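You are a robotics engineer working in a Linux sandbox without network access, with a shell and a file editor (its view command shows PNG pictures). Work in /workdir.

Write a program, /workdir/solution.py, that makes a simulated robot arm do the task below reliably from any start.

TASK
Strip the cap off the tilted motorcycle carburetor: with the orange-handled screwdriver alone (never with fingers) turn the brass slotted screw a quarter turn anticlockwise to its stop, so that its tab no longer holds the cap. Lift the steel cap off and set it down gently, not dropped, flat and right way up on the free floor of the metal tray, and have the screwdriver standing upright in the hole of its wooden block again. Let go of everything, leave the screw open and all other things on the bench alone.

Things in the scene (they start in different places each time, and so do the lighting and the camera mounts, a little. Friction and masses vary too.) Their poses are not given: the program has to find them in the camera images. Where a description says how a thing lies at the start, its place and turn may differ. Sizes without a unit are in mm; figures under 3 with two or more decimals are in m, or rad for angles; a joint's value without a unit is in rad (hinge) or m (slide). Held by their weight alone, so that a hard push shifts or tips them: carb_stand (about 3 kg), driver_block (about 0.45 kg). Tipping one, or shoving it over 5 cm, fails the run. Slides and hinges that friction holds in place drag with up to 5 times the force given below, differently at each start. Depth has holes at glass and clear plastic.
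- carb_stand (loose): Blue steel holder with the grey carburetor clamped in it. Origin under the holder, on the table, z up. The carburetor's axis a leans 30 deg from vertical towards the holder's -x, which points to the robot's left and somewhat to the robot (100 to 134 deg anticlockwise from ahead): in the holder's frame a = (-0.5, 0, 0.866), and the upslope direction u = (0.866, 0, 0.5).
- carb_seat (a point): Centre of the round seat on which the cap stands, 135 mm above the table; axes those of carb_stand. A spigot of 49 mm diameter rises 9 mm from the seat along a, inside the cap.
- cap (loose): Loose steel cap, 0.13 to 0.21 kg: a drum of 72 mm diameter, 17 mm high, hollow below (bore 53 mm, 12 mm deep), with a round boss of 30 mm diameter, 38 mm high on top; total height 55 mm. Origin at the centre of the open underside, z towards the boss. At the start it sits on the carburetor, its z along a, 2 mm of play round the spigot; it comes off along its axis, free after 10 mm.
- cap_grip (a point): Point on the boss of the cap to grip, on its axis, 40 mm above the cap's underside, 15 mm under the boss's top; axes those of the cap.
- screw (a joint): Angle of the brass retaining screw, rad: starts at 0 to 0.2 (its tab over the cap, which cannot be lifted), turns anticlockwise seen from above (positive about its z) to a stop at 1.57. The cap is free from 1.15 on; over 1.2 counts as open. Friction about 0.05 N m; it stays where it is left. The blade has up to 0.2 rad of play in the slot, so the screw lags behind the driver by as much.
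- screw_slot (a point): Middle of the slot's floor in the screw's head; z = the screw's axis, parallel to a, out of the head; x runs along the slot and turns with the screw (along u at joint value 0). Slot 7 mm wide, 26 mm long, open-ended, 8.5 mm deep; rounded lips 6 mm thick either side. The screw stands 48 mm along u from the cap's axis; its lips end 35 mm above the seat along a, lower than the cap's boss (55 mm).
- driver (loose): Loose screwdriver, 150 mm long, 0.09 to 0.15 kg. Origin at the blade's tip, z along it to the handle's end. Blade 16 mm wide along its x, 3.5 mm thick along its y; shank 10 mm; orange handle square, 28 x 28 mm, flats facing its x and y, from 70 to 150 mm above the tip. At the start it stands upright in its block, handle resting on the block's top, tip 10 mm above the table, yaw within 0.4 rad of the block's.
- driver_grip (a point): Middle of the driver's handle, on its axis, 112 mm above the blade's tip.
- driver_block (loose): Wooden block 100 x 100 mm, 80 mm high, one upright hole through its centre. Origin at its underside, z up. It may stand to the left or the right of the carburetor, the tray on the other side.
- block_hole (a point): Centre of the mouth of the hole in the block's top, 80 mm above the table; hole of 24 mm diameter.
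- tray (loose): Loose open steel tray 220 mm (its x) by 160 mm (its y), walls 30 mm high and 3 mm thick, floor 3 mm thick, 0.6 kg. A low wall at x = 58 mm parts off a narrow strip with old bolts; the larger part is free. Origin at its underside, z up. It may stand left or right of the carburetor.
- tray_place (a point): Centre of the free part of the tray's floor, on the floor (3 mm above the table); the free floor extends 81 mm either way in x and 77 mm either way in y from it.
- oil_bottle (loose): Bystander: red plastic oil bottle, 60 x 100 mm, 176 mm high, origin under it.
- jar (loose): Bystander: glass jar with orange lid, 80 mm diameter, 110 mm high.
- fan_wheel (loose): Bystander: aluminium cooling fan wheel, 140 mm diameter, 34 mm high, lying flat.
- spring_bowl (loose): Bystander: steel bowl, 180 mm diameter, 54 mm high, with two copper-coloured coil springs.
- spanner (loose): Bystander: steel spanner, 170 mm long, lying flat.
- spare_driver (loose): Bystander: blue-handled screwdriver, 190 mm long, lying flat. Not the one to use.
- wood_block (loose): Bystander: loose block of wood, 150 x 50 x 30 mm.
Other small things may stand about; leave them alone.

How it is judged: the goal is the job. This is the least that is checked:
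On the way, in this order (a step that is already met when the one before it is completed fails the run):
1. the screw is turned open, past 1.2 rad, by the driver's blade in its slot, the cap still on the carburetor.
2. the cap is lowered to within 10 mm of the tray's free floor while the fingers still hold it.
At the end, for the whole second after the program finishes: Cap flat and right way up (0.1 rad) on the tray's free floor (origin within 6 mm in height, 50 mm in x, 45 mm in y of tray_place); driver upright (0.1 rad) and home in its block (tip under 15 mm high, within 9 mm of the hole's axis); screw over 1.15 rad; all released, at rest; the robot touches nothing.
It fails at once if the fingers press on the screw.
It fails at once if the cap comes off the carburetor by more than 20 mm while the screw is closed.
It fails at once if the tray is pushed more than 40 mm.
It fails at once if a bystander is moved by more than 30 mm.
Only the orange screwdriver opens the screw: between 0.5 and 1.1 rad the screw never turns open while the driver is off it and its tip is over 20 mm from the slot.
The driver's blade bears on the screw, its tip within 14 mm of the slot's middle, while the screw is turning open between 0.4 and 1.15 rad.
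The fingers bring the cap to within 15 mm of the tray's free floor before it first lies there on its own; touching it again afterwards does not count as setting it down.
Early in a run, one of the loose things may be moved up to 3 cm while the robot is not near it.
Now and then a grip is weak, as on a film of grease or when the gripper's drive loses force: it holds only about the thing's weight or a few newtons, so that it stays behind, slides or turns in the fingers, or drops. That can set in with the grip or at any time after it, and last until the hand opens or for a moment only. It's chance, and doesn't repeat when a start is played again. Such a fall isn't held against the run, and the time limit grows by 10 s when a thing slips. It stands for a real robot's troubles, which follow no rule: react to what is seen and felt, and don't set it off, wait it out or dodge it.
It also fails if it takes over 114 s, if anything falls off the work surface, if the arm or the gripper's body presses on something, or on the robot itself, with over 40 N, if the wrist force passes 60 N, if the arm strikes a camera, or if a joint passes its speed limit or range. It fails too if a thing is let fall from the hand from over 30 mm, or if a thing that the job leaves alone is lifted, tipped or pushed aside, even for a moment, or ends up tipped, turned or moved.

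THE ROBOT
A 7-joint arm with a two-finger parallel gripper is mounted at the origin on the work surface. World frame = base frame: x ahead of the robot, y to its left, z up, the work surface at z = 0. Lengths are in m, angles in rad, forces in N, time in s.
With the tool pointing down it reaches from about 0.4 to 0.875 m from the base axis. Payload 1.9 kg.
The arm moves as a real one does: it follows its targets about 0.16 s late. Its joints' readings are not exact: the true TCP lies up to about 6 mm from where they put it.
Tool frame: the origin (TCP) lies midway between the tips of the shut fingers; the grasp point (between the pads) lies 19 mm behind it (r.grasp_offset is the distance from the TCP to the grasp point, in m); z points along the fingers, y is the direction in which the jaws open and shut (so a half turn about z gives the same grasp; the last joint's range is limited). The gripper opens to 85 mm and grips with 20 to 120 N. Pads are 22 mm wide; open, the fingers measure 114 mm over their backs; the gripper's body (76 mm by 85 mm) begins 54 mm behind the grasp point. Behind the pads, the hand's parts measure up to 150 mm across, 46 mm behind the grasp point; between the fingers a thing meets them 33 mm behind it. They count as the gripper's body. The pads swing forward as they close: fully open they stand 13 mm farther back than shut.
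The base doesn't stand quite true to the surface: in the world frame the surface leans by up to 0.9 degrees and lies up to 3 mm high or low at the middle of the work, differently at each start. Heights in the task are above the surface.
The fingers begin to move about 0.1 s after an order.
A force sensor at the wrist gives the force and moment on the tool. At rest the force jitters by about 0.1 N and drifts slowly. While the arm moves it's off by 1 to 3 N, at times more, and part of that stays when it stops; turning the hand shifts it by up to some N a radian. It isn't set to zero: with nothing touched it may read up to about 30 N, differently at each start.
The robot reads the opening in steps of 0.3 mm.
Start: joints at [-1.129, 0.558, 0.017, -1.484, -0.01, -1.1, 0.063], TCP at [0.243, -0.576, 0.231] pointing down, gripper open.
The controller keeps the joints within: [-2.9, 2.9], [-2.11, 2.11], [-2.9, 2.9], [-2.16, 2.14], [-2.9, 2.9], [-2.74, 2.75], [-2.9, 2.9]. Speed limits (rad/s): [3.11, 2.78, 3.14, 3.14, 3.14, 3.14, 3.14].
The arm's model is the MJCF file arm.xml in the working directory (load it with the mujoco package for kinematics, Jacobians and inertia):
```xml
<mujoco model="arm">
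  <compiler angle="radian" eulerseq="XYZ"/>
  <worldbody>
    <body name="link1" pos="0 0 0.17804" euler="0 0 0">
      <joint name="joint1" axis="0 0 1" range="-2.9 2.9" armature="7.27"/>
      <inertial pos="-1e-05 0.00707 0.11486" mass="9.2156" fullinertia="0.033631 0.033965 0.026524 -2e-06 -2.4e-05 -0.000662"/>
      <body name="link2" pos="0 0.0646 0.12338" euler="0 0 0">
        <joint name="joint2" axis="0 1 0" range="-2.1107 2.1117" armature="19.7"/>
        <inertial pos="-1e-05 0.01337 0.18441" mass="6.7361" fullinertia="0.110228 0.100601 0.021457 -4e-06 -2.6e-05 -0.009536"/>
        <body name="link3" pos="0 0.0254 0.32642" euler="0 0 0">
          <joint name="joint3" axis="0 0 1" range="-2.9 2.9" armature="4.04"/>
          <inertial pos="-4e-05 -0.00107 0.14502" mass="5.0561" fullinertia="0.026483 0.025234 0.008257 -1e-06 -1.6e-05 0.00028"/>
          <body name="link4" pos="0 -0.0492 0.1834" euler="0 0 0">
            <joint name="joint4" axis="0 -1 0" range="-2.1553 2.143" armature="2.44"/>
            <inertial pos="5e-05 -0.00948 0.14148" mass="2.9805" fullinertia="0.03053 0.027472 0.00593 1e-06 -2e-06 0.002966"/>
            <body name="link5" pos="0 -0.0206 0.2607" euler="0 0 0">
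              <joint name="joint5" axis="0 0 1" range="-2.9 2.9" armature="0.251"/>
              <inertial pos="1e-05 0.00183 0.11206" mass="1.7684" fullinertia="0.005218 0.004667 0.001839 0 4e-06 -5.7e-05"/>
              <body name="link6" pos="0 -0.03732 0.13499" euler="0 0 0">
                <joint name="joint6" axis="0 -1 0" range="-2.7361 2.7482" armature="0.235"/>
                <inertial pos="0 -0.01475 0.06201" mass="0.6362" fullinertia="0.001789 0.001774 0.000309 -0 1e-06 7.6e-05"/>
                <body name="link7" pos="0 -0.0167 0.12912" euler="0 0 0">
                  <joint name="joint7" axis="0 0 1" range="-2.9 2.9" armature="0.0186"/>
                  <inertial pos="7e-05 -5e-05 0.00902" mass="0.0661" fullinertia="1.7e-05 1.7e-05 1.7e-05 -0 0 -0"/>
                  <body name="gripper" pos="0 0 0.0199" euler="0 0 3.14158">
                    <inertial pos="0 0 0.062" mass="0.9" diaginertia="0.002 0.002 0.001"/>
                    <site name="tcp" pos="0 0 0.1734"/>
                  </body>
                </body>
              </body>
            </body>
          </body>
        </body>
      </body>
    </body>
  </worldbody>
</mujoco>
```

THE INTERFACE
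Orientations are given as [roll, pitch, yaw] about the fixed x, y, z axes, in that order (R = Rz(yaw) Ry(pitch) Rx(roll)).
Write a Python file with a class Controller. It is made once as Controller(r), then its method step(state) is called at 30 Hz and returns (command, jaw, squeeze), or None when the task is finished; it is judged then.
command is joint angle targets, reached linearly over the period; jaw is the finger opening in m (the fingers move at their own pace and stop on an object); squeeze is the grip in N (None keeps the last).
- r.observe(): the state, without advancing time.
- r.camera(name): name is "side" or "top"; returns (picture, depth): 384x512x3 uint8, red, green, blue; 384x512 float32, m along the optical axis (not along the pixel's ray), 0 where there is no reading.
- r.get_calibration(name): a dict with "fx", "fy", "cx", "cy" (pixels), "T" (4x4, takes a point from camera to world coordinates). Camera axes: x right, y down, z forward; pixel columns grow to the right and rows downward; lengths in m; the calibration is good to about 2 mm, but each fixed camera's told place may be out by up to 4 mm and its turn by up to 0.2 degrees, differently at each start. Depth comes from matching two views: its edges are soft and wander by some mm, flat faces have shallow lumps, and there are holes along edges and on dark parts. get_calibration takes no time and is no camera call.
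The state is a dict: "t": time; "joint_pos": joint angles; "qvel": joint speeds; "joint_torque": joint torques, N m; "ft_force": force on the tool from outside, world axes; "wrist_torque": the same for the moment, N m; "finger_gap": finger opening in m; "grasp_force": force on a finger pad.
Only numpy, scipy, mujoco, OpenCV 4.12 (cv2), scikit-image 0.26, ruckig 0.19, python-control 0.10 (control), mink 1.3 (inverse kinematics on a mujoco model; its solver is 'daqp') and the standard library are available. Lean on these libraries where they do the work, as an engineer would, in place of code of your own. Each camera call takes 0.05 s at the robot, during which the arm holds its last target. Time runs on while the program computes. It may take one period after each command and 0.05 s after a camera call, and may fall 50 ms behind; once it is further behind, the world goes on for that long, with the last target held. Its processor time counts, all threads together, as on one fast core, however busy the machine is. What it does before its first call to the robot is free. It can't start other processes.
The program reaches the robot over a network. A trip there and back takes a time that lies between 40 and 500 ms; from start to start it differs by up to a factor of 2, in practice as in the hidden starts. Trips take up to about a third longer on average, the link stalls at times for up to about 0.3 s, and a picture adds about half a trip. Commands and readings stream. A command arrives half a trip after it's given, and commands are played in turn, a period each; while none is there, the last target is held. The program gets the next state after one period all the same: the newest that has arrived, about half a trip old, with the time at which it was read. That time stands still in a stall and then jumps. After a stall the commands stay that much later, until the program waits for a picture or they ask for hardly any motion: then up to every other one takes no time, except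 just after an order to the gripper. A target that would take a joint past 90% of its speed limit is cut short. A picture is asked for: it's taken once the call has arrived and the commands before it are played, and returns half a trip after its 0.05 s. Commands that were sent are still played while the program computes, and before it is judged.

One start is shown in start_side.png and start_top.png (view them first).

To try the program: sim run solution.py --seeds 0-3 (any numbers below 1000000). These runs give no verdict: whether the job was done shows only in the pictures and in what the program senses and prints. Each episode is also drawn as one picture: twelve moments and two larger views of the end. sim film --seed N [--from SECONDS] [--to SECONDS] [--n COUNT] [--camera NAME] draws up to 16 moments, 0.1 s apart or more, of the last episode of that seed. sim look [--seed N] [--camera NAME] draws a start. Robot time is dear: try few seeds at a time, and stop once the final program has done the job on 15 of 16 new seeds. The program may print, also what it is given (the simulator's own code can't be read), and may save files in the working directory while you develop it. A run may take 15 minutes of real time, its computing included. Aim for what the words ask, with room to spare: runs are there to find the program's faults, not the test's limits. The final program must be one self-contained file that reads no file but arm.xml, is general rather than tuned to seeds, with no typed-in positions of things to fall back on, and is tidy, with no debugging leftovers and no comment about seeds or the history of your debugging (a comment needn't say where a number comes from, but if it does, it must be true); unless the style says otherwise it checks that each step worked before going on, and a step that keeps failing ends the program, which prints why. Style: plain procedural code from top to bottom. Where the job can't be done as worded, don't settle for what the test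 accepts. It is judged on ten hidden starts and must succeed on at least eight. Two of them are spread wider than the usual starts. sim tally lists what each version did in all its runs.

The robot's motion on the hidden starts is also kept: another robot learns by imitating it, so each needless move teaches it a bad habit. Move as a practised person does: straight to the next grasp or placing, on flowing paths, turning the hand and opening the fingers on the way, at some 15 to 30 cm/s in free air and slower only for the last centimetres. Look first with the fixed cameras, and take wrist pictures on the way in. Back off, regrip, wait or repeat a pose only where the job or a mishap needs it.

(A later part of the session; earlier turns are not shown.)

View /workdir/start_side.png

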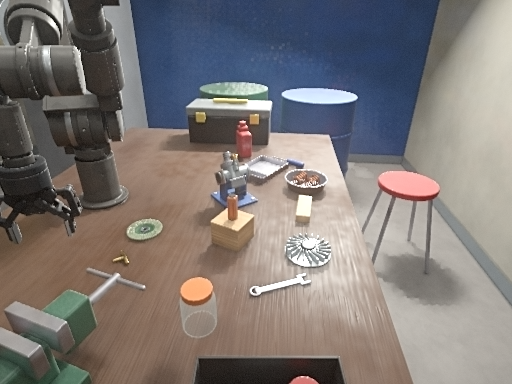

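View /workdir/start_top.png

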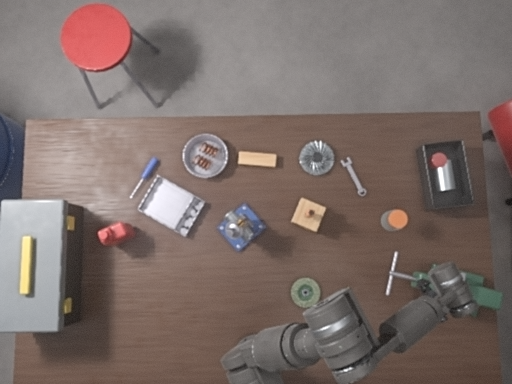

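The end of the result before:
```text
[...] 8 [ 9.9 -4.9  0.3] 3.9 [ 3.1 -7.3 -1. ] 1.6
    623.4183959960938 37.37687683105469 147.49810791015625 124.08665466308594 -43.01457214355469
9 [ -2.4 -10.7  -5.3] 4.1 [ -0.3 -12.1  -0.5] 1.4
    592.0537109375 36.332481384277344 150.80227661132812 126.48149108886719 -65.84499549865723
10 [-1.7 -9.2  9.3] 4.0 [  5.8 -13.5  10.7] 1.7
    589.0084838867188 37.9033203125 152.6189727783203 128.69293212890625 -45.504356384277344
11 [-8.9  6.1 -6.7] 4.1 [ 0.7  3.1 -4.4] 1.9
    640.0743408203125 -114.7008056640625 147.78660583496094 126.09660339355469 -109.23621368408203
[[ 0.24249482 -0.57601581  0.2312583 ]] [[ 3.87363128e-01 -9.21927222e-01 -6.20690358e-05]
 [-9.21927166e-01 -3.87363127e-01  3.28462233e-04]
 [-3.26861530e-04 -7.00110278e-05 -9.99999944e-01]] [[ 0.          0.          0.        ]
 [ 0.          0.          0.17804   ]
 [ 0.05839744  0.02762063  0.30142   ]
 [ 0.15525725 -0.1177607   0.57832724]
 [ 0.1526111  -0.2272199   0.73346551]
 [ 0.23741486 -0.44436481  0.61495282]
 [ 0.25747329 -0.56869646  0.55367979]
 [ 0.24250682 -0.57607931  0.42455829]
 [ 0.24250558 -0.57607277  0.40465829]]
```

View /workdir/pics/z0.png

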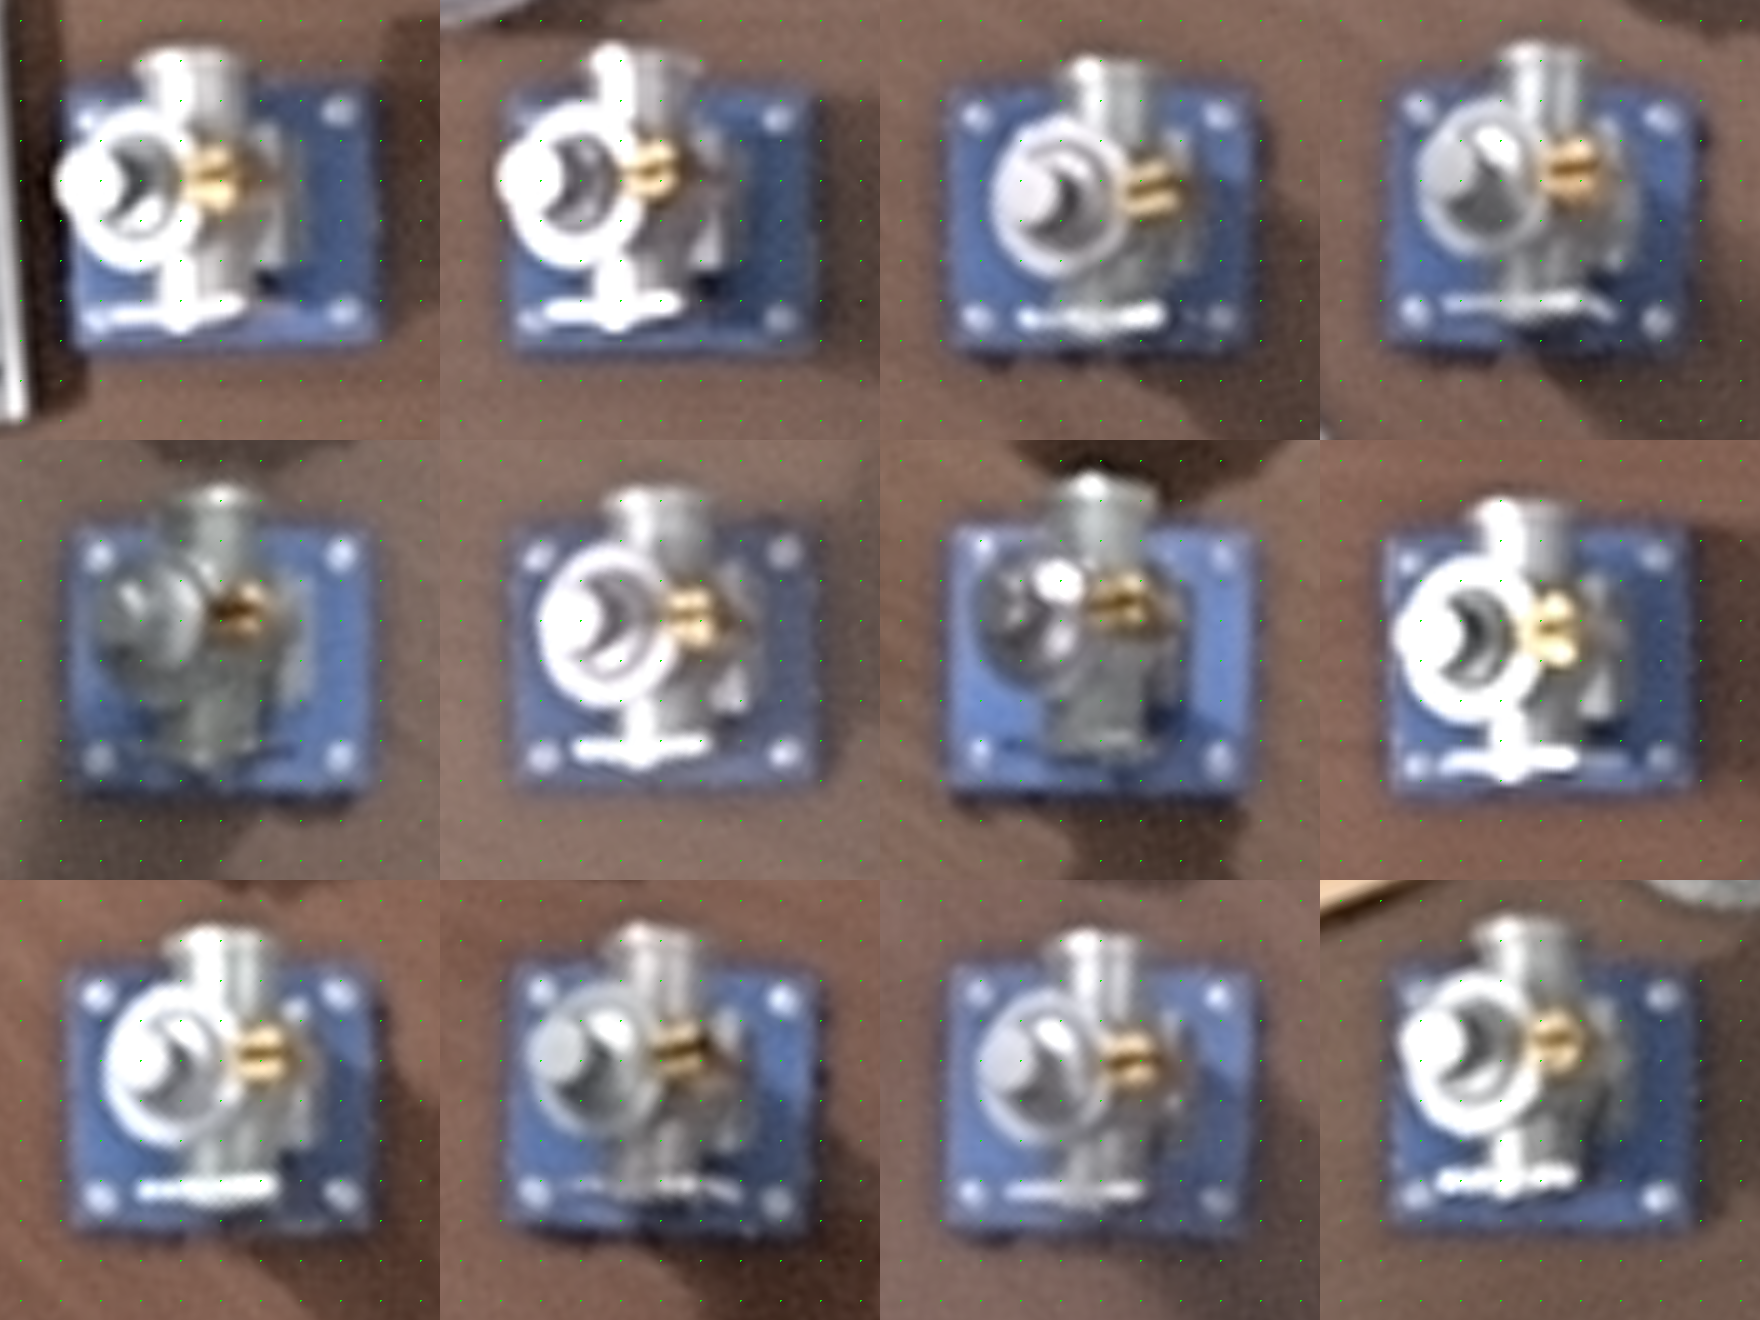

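```bash
cd /workdir; cat > per.py <<'E'
from types import SimpleNamespace
import cv2
import numpy as np
from scipy.ndimage import map_coordinates
from scipy.optimize import least_squares, minimize
from scipy.spatial.transform import Rotation

UP = np.array([0.0, 0.0, 1.0])
BENCH_X, BENCH_Y = (0.22, 0.90), (-0.62, 0.62)
CELL = 0.004
PLATE_SIZE, PLATE_TOP = (0.150, 0.130), 0.010
BLOCK_SIZE, BLOCK_TOP = (0.100, 0.100), 0.080
TRAY_SIZE, TRAY_RIM = (0.220, 0.160), 0.030

def turn(axis, angle):
    return Rotation.from_rotvec(np.asarray(axis) * angle).as_matrix()

def make_view(rgb, depth, K, T):
    return SimpleNamespace(rgb=rgb.astype(np.float32), depth=depth, f=np.array(K[:2]), c=np.array(K[2:]), R=T[:3, :3], eye=T[:3, 3].copy())

def project(view, points):
    local = (points - view.eye) @ view.R
    return local[..., :2] / local[..., 2:] * view.f + view.c

def rays(view, pixels):
    flat = (pixels - view.c) / view.f
    return np.concatenate([flat, np.ones_like(flat[..., :1])], -1) @ view.R.T

def cloud(view):
    rows, cols = np.indices(view.depth.shape)
    points = view.eye + rays(view, np.stack([cols, rows], -1)) * view.depth[..., None]
    points[view.depth <= 0] = np.nan
    return points

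def sample(view, image, points, order=1):
    pixels = project(view, points)
    return map_coordinates(image, [pixels[..., 1], pixels[..., 0]], order=order, mode="nearest")

def fit_plane(view):
    points = cloud(view)[::2, ::2].reshape(-1, 3)
    points = points[(points[:, 0] > 0.25) & (points[:, 0] < 0.85) & (abs(points[:, 1]) < 0.55) & (abs(points[:, 2]) < 0.03)]
    terms = np.c_[points[:, 0] - 0.55, points[:, 1], np.ones(len(points))]
    keep = np.ones(len(points), bool)
    for _ in range(5):
        plane = np.linalg.lstsq(terms[keep], points[keep, 2], rcond=None)[0]
        miss = points[:, 2] - terms @ plane
        keep = abs(miss) < 2 * miss[keep].std()
    return plane

def on_table(table, xy, height):
    xy = np.asarray(xy)
    z = (xy[..., 0] - 0.55) * table[0] + xy[..., 1] * table[1]
    normal = np.array([-table[0], -table[1], 1.0])
    return np.concatenate([xy, z[..., None]], -1) + np.asarray(height)[..., None] * normal

def heights(view, table):
    """Height of every pixel over the table, NaN where there is no depth."""
    points = cloud(view); plane = fit_plane(view)
    return points[..., 2] - (points[..., 0] - 0.55) * plane[0] - points[..., 1] * plane[1] - plane[2]

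def warmth(view):
    return (view.rgb[..., 0] - view.rgb[..., 2]) / (view.rgb.sum(-1) + 30)

def search_rectangle(view, table, likeness, height, size, yaws, band):
    xs, ys = np.arange(*BENCH_X, CELL), np.arange(*BENCH_Y, CELL)
    grid = np.stack(np.meshgrid(xs, ys, indexing="ij"), -1)
    flat = sample(view, likeness, on_table(table, grid, height)).astype(np.float32)
    reach = int((np.hypot(*size) / 2 + 0.015) / CELL)
    dx, dy = np.mgrid[-reach:reach + 1, -reach:reach + 1] * CELL
    best = (-np.inf, None)
    for yaw in yaws:
        outside = np.maximum(abs(dx * np.cos(yaw) + dy * np.sin(yaw)) - size[0] / 2, abs(dy * np.cos(yaw) - dx * np.sin(yaw)) - size[1] / 2)
        inner, outer = (outside < 0) & (outside > -band), (outside > 0) & (outside < 0.012)
        score = cv2.filter2D(flat, -1, (inner / inner.sum() - outer / outer.sum()).astype(np.float32))
        i, j = np.unravel_index(score.argmax(), score.shape)
        if score[i, j] > best[0]:
            best = (score[i, j], np.array([xs[i], ys[j], yaw]))
    return best

def outline(size, count=14):
    along = np.linspace(-0.42, 0.42, count); half = np.full(count, 0.5)
    points = np.vstack([np.c_[half, along], np.c_[-half, along], np.c_[along, half], np.c_[along, -half]]) * size
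    return points, np.repeat([[1, 0], [-1, 0], [0, 1], [0, -1]], count, 0)

def placed(pose, local):
    return pose[:2] + local @ turn(UP, pose[2])[:2, :2].T

def refine_rectangle(view, table, image, height, size, pose, reach=0.012):
    """Slide the outline onto the steepest fall of image; returns pose and share of outline that fits."""
    points, normals = outline(size)
    steps = np.arange(-reach, reach + 1e-6, 0.0005)
    for _ in range(2):
        probes = placed(pose, points[:, None] + steps[:, None] * normals[:, None])
        push = 0.003 * (normals @ turn(UP, pose[2])[:2, :2].T)[:, None]
        fall = sample(view, image, on_table(table, probes - push, height)) - sample(view, image, on_table(table, probes + push, height))
        strength = fall.max(1)
        weight = np.clip(fall - 0.7 * strength[:, None], 0, None) + 1e-9
        edges = (probes * weight[..., None]).sum(1) / weight.sum(1)[:, None]
        good = strength > 0.5 * np.percentile(strength, 70)
        def misfit(p):
            return (((edges - p[:2]) @ turn(UP, p[2])[:2, :2] - points) * normals).sum(1)[good]
        fit = least_squares(misfit, pose, loss="cauchy", f_scale=0.001)
        pose = fit.x
    return pose, (abs(fit.fun) < 0.002).sum() / len(points), np.median(fit.fun)

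def find_stand(view, table, tall):
    blue = np.clip(-warmth(view), -0.05, 0.1)
    score, pose = search_rectangle(view, table, np.clip(blue-0.03,0,0.05)/0.05, PLATE_TOP, PLATE_SIZE, np.radians(np.arange(-155, 25, 6)), 0.02)
    return score, *refine_rectangle(view, table, -warmth(view), PLATE_TOP, PLATE_SIZE, pose)

def find_block(view, table, tall):
    red, green, blue = np.moveaxis(view.rgb, -1, 0)
    wood = (green - blue) / (view.rgb.sum(-1) + 30)
    like = np.clip(wood / 0.06, 0, 1) * ~(tall < 0.045) * (green > 0.7 * red)
    score, pose = search_rectangle(view, table, like, BLOCK_TOP, BLOCK_SIZE, np.radians(np.arange(-45, 45, 9)), 0.025)
    return score, *refine_rectangle(view, table, green, BLOCK_TOP, BLOCK_SIZE, pose)

def find_tray(view, table, tall):
    w = warmth(view)
    like = np.clip((0.06 - abs(w)) / 0.03, 0, 1) * (tall < 0.06)
    score, pose = search_rectangle(view, table, like, TRAY_RIM, TRAY_SIZE, np.radians(np.arange(0, 180, 6)), 0.04)
    return score, *refine_rectangle(view, table, -w, TRAY_RIM, TRAY_SIZE, pose)
E
cat > t1.py <<'E'
from per import *
from common import load
import time, pickle
ims=[];res=[]
for i in range(12):
    D=load(i); top=make_view(D['top_im0'],D['top_d0'],D['top_K'],D['top_T']); side=make_view(D['side_im0'],D['side_d0'],D['side_K'],D['side_T'])
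    t=time.process_time()
    table=(fit_plane(top)+fit_plane(side))/2; tall=heights(top,table)
    im=cv2.resize(D['top_im0'][...,::-1],None,fx=2,fy=2,interpolation=cv2.INTER_CUBIC); o=[]
    for f,h,s in ((find_stand,PLATE_TOP,PLATE_SIZE),(find_block,BLOCK_TOP,BLOCK_SIZE),(find_tray,TRAY_RIM,TRAY_SIZE)):
        sc,p,q,m=f(top,table,tall); o.append(p)
        print(i,f.__name__,round(sc,2),np.round(p[:2]*1000,1),round(np.degrees(p[2]),1),round(q,2),round(m*1000,1),end=' | ')
        for u in project(top,on_table(table,placed(p,outline(s,6)[0]),h)): cv2.circle(im,tuple(np.round((u*2+.5)*8).astype(int)),8,(0,255,0),-1,shift=3)
    print(round(time.process_time()-t,2)); res.append((table,o))
    ims.append(im[280:620,220:760])
pickle.dump(res,open('data/res.pk','wb'))
cv2.imwrite('pics/z0.png',np.vstack([np.hstack(ims[3*k:3*k+3]) for k in range(4)]))
E
python t1.py
```

View /workdir/pics/z0.png

```text
0 find_stand 0.45 [568.5  78.3] -91.2 0.48 0.8 | 0 find_block 0.7 [ 427.2 -238.4] -7.6 0.55 1.4 | 0 find_tray 0.82 [586.2 248.3] 1.1 0.5 2.3 | 0.28
1 find_stand 0.54 [598.2  60.4] -88.2 0.5 0.8 | 1 find_block 0.63 [455.9 414.1] 29.2 0.55 1.0 | 1 find_tray 0.69 [ 468.5 -232.2] 18.3 0.29 3.8 | 0.26
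2 find_stand 0.63 [ 598.6 -116.8] -59.5 0.5 1.4 | 2 find_block 0.74 [ 406.7 -217.3] -1.8 0.71 0.9 | 2 find_tray 0.71 [466.7 362.9] 121.8 0.5 4.0 | 0.26
3 find_stand 0.6 [601.4  75. ] -52.5 0.48 1.1 | 3 find_block 0.78 [ 474.8 -281. ] -30.4 0.5 3.5 | 3 find_tray 0.75 [407.9 199.7] 71.3 0.52 1.6 | 0.26
4 find_stand 0.63 [550.9 103.3] -54.5 0.45 2.0 | 4 find_block 0.75 [506.4 351.7] -9.9 0.64 1.5 | 4 find_tray 0.66 [ 566.5 -238.9] 108.8 0.52 1.7 | 0.27
5 find_stand 0.41 [612.9 -39.2] -67.1 0.48 1.0 | 5 find_block 0.61 [ 418.2 -220.2] 16.7 0.75 1.2 | 5 find_tray 0.6 [394.5 321.9] 127.3 0.5 2.4 | 0.27
6 find_stand 0.65 [617.5 108.2] -59.0 0.5 0.5 | 6 find_block 0.76 [ 502.3 -280. ] -24.0 0.5 1.6 | 6 find_tray 0.74 [370.8 425.3] 56.7 0.48 3.5 | 0.26
7 find_stand 0.54 [524.4 -18.8] -83.1 0.5 0.7 | 7 find_block 0.69 [421.1 307.7] -3.5 0.77 1.0 | 7 find_tray 0.8 [ 410. -235.] 140.8 0.5 3.1 | 0.27
8 find_stand 0.57 [624.4  31.9] -42.9 0.48 1.1 | 8 find_block 0.7 [ 472.6 -367.6] -18.6 0.5 3.2 | 8 find_tray 0.69 [417.8 329.7] 36.2 0.48 0.5 | 0.27
9 find_stand 0.6 [589.5  30.4] -68.2 0.5 0.8 | 9 find_block 0.77 [ 507.7 -342.8] -38.4 0.5 0.3 | 9 find_tray 0.71 [545.  341.2] 116.1 0.45 1.1 | 0.27
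10 find_stand 0.62 [587.9  31.2] -47.3 0.5 0.7 | 10 find_block 0.68 [491.8 305.8] -4.9 0.71 1.1 | 10 find_tray 0.62 [ 472.9 -259.4] 54.5 0.48 3.5 | 0.27
11 find_stand 0.54 [ 638.8 -111.6] -109.7 0.5 0.7 | 11 find_block 0.7 [568.3 263.3] -26.7 0.62 1.8 | 11 find_tray 0.76 [ 460.4 -410.1] 60.4 0.5 3.3 | 0.26
```

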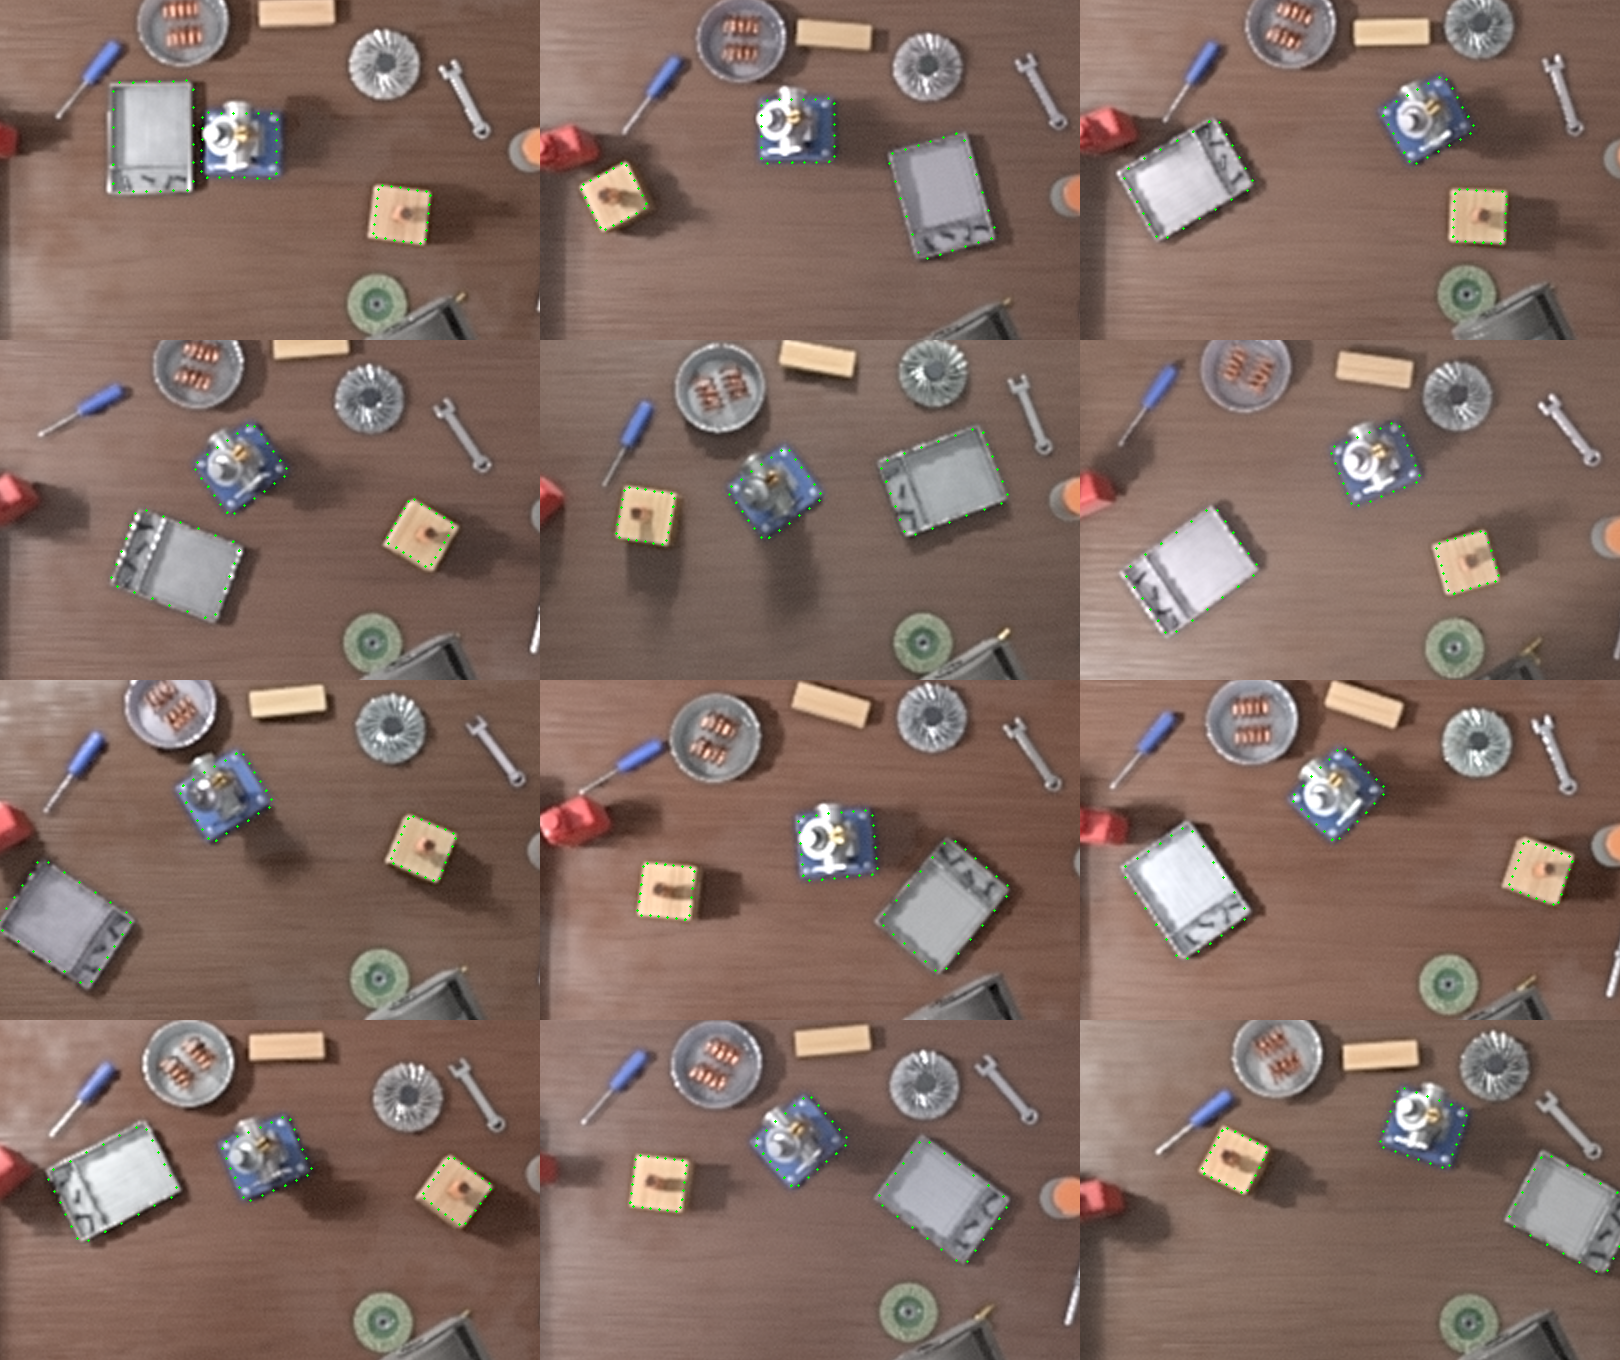

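```bash
cd /workdir; python - <<'E'
s=open('per.py').read()
s=s.replace("* normals).sum(1)[good]","* normals).sum(1)[good] - p[3]")
s=s.replace("least_squares(misfit, pose, loss=\"cauchy\", f_scale=0.001)","least_squares(misfit, [*pose, 0.0], loss=\"soft_l1\", f_scale=0.0007)").replace("pose = fit.x\n","pose = fit.x[:3]\n").replace("np.median(fit.fun)","fit.x[3]")
open('per.py','w').write(s)
E
python t1.py | cut -c1-200
cat > t2.py <<'E'
from per import *
from common import load
import pickle
res=pickle.load(open('data/res.pk','rb')); ims=[]
for i in range(12):
    D=load(i); top=make_view(D['top_im0'],D['top_d0'],D['top_K'],D['top_T']); side=make_view(D['side_im0'],D['side_d0'],D['side_K'],D['side_T'])
    table,(p,_,_)=res[i]
    g=np.arange(-.05,.05,.00025); X,Y=np.meshgrid(g,-g)
    zs=.135+.024+.866*.030
    W=on_table(table,placed(p,np.stack([X,Y],-1)),zs+X*0)
    a=np.stack([sample(top,top.rgb[...,k],W,3) for k in range(3)],-1)
    y=np.clip(np.minimum(a[...,0],a[...,1]*1.2)-a[...,2]-25,0,None)*(np.hypot(X-.0,Y)<.035)
    print(i,np.round([(X*y).sum()/y.sum()*1e3,(Y*y).sum()/y.sum()*1e3],1))
    a=np.clip(a,0,255).astype(np.uint8)[...,::-1].copy(); a[::40,::40]=(0,255,0); a[200,::4]=(0,0,255); a[::4,200]=(0,0,255); ims.append(a)
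cv2.imwrite('pics/z0.png',np.vstack([np.hstack(ims[4*k:4*k+4]) for k in range(3)]))
E
python t2.py
```

View /workdir/pics/z0.png

```text
0 find_stand 0.45 [574.1  71.2] -91.6 0.73 6.5 | 0 find_block 0.7 [ 427.  -233.7] -7.7 0.77 3.1 | 0 find_tray 0.82 [582.9 253.6] 0.8 0.79 4.5 | 0.28
1 find_stand 0.54 [601.8  64.4] -88.7 0.84 4.0 | 1 find_block 0.63 [455.6 412.3] 28.8 0.96 1.6 | 1 find_tray 0.69 [ 469.  -232.1] 14.8 0.98 4.1 | 0.27
2 find_stand 0.63 [ 600.4 -111.6] -59.1 0.91 4.2 | 2 find_block 0.74 [ 407.1 -213.1] -1.2 0.86 2.6 | 2 find_tray 0.71 [468.2 368.8] 121.9 0.98 4.5 | 0.26
3 find_stand 0.6 [606.4  74.7] -52.9 0.86 3.8 | 3 find_block 0.78 [ 469.2 -283.3] -30.1 1.0 4.4 | 3 find_tray 0.75 [404.7 195.7] 70.9 0.79 3.6 | 0.25
4 find_stand 0.63 [556.6 104. ] -54.3 0.86 4.6 | 4 find_block 0.75 [506.9 350.6] -9.6 1.0 1.4 | 4 find_tray 0.66 [ 569.5 -235.2] 108.8 0.96 3.6 | 0.26
5 find_stand 0.41 [616.6 -40.7] -67.2 0.89 3.2 | 5 find_block 0.61 [ 416.8 -216.7] 16.5 0.96 2.4 | 5 find_tray 0.6 [393.7 327.3] 127.1 0.98 3.9 | 0.27
6 find_stand 0.65 [619.8 115.1] -58.6 0.84 5.1 | 6 find_block 0.76 [ 503.  -275.7] -24.6 0.95 3.0 | 6 find_tray 0.74 [366.6 423.4] 56.6 0.91 3.6 | 0.26
7 find_stand 0.54 [528.2 -13.8] -83.2 0.91 4.6 | 7 find_block 0.69 [421.2 306.6] -3.3 0.93 1.2 | 7 find_tray 0.8 [ 409.8 -229.9] 141.0 1.0 3.9 | 0.27
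8 find_stand 0.57 [624.2  37.2] -42.9 0.88 4.0 | 8 find_block 0.7 [ 477.2 -362. ] -18.6 0.54 4.9 | 8 find_tray 0.69 [425.7 327.9] 36.4 0.82 5.4 | 0.28
9 find_stand 0.6 [592.5  36.1] -68.0 0.91 4.6 | 9 find_block 0.77 [ 506.9 -337. ] -38.7 0.84 4.3 | 9 find_tray 0.71 [551.7 339.1] 116.2 0.73 5.2 | 0.28
10 find_stand 0.62 [588.6  38.1] -47.1 0.91 5.1 | 10 find_block 0.68 [492.1 304.4] -4.8 0.95 1.4 | 10 find_tray 0.62 [ 478.5 -257.9] 54.8 0.96 4.5 | 0.28
11 find_stand 0.54 [ 641.1 -116.6] -110.0 0.84 4.0 | 11 find_block 0.7 [568.3 264.8] -26.7 0.96 1.5 | 11 find_tray 0.76 [ 464.7 -407.5] 60.4 0.96 3.8 | 0.28
0 [10.4 -1.6]
1 [7.9 0.7]
2 [6.9 0.4]
3 [ 8.2 -0.6]
4 [12.2 -0.7]
5 [ 7.2 -0. ]
6 [9.7 0.9]
7 [ 7.2 -0.9]
8 [8.2 0.9]
9 [ 7.6 -0.7]
10 [8.5 0.2]
11 [ 7.6 -0.2]
```

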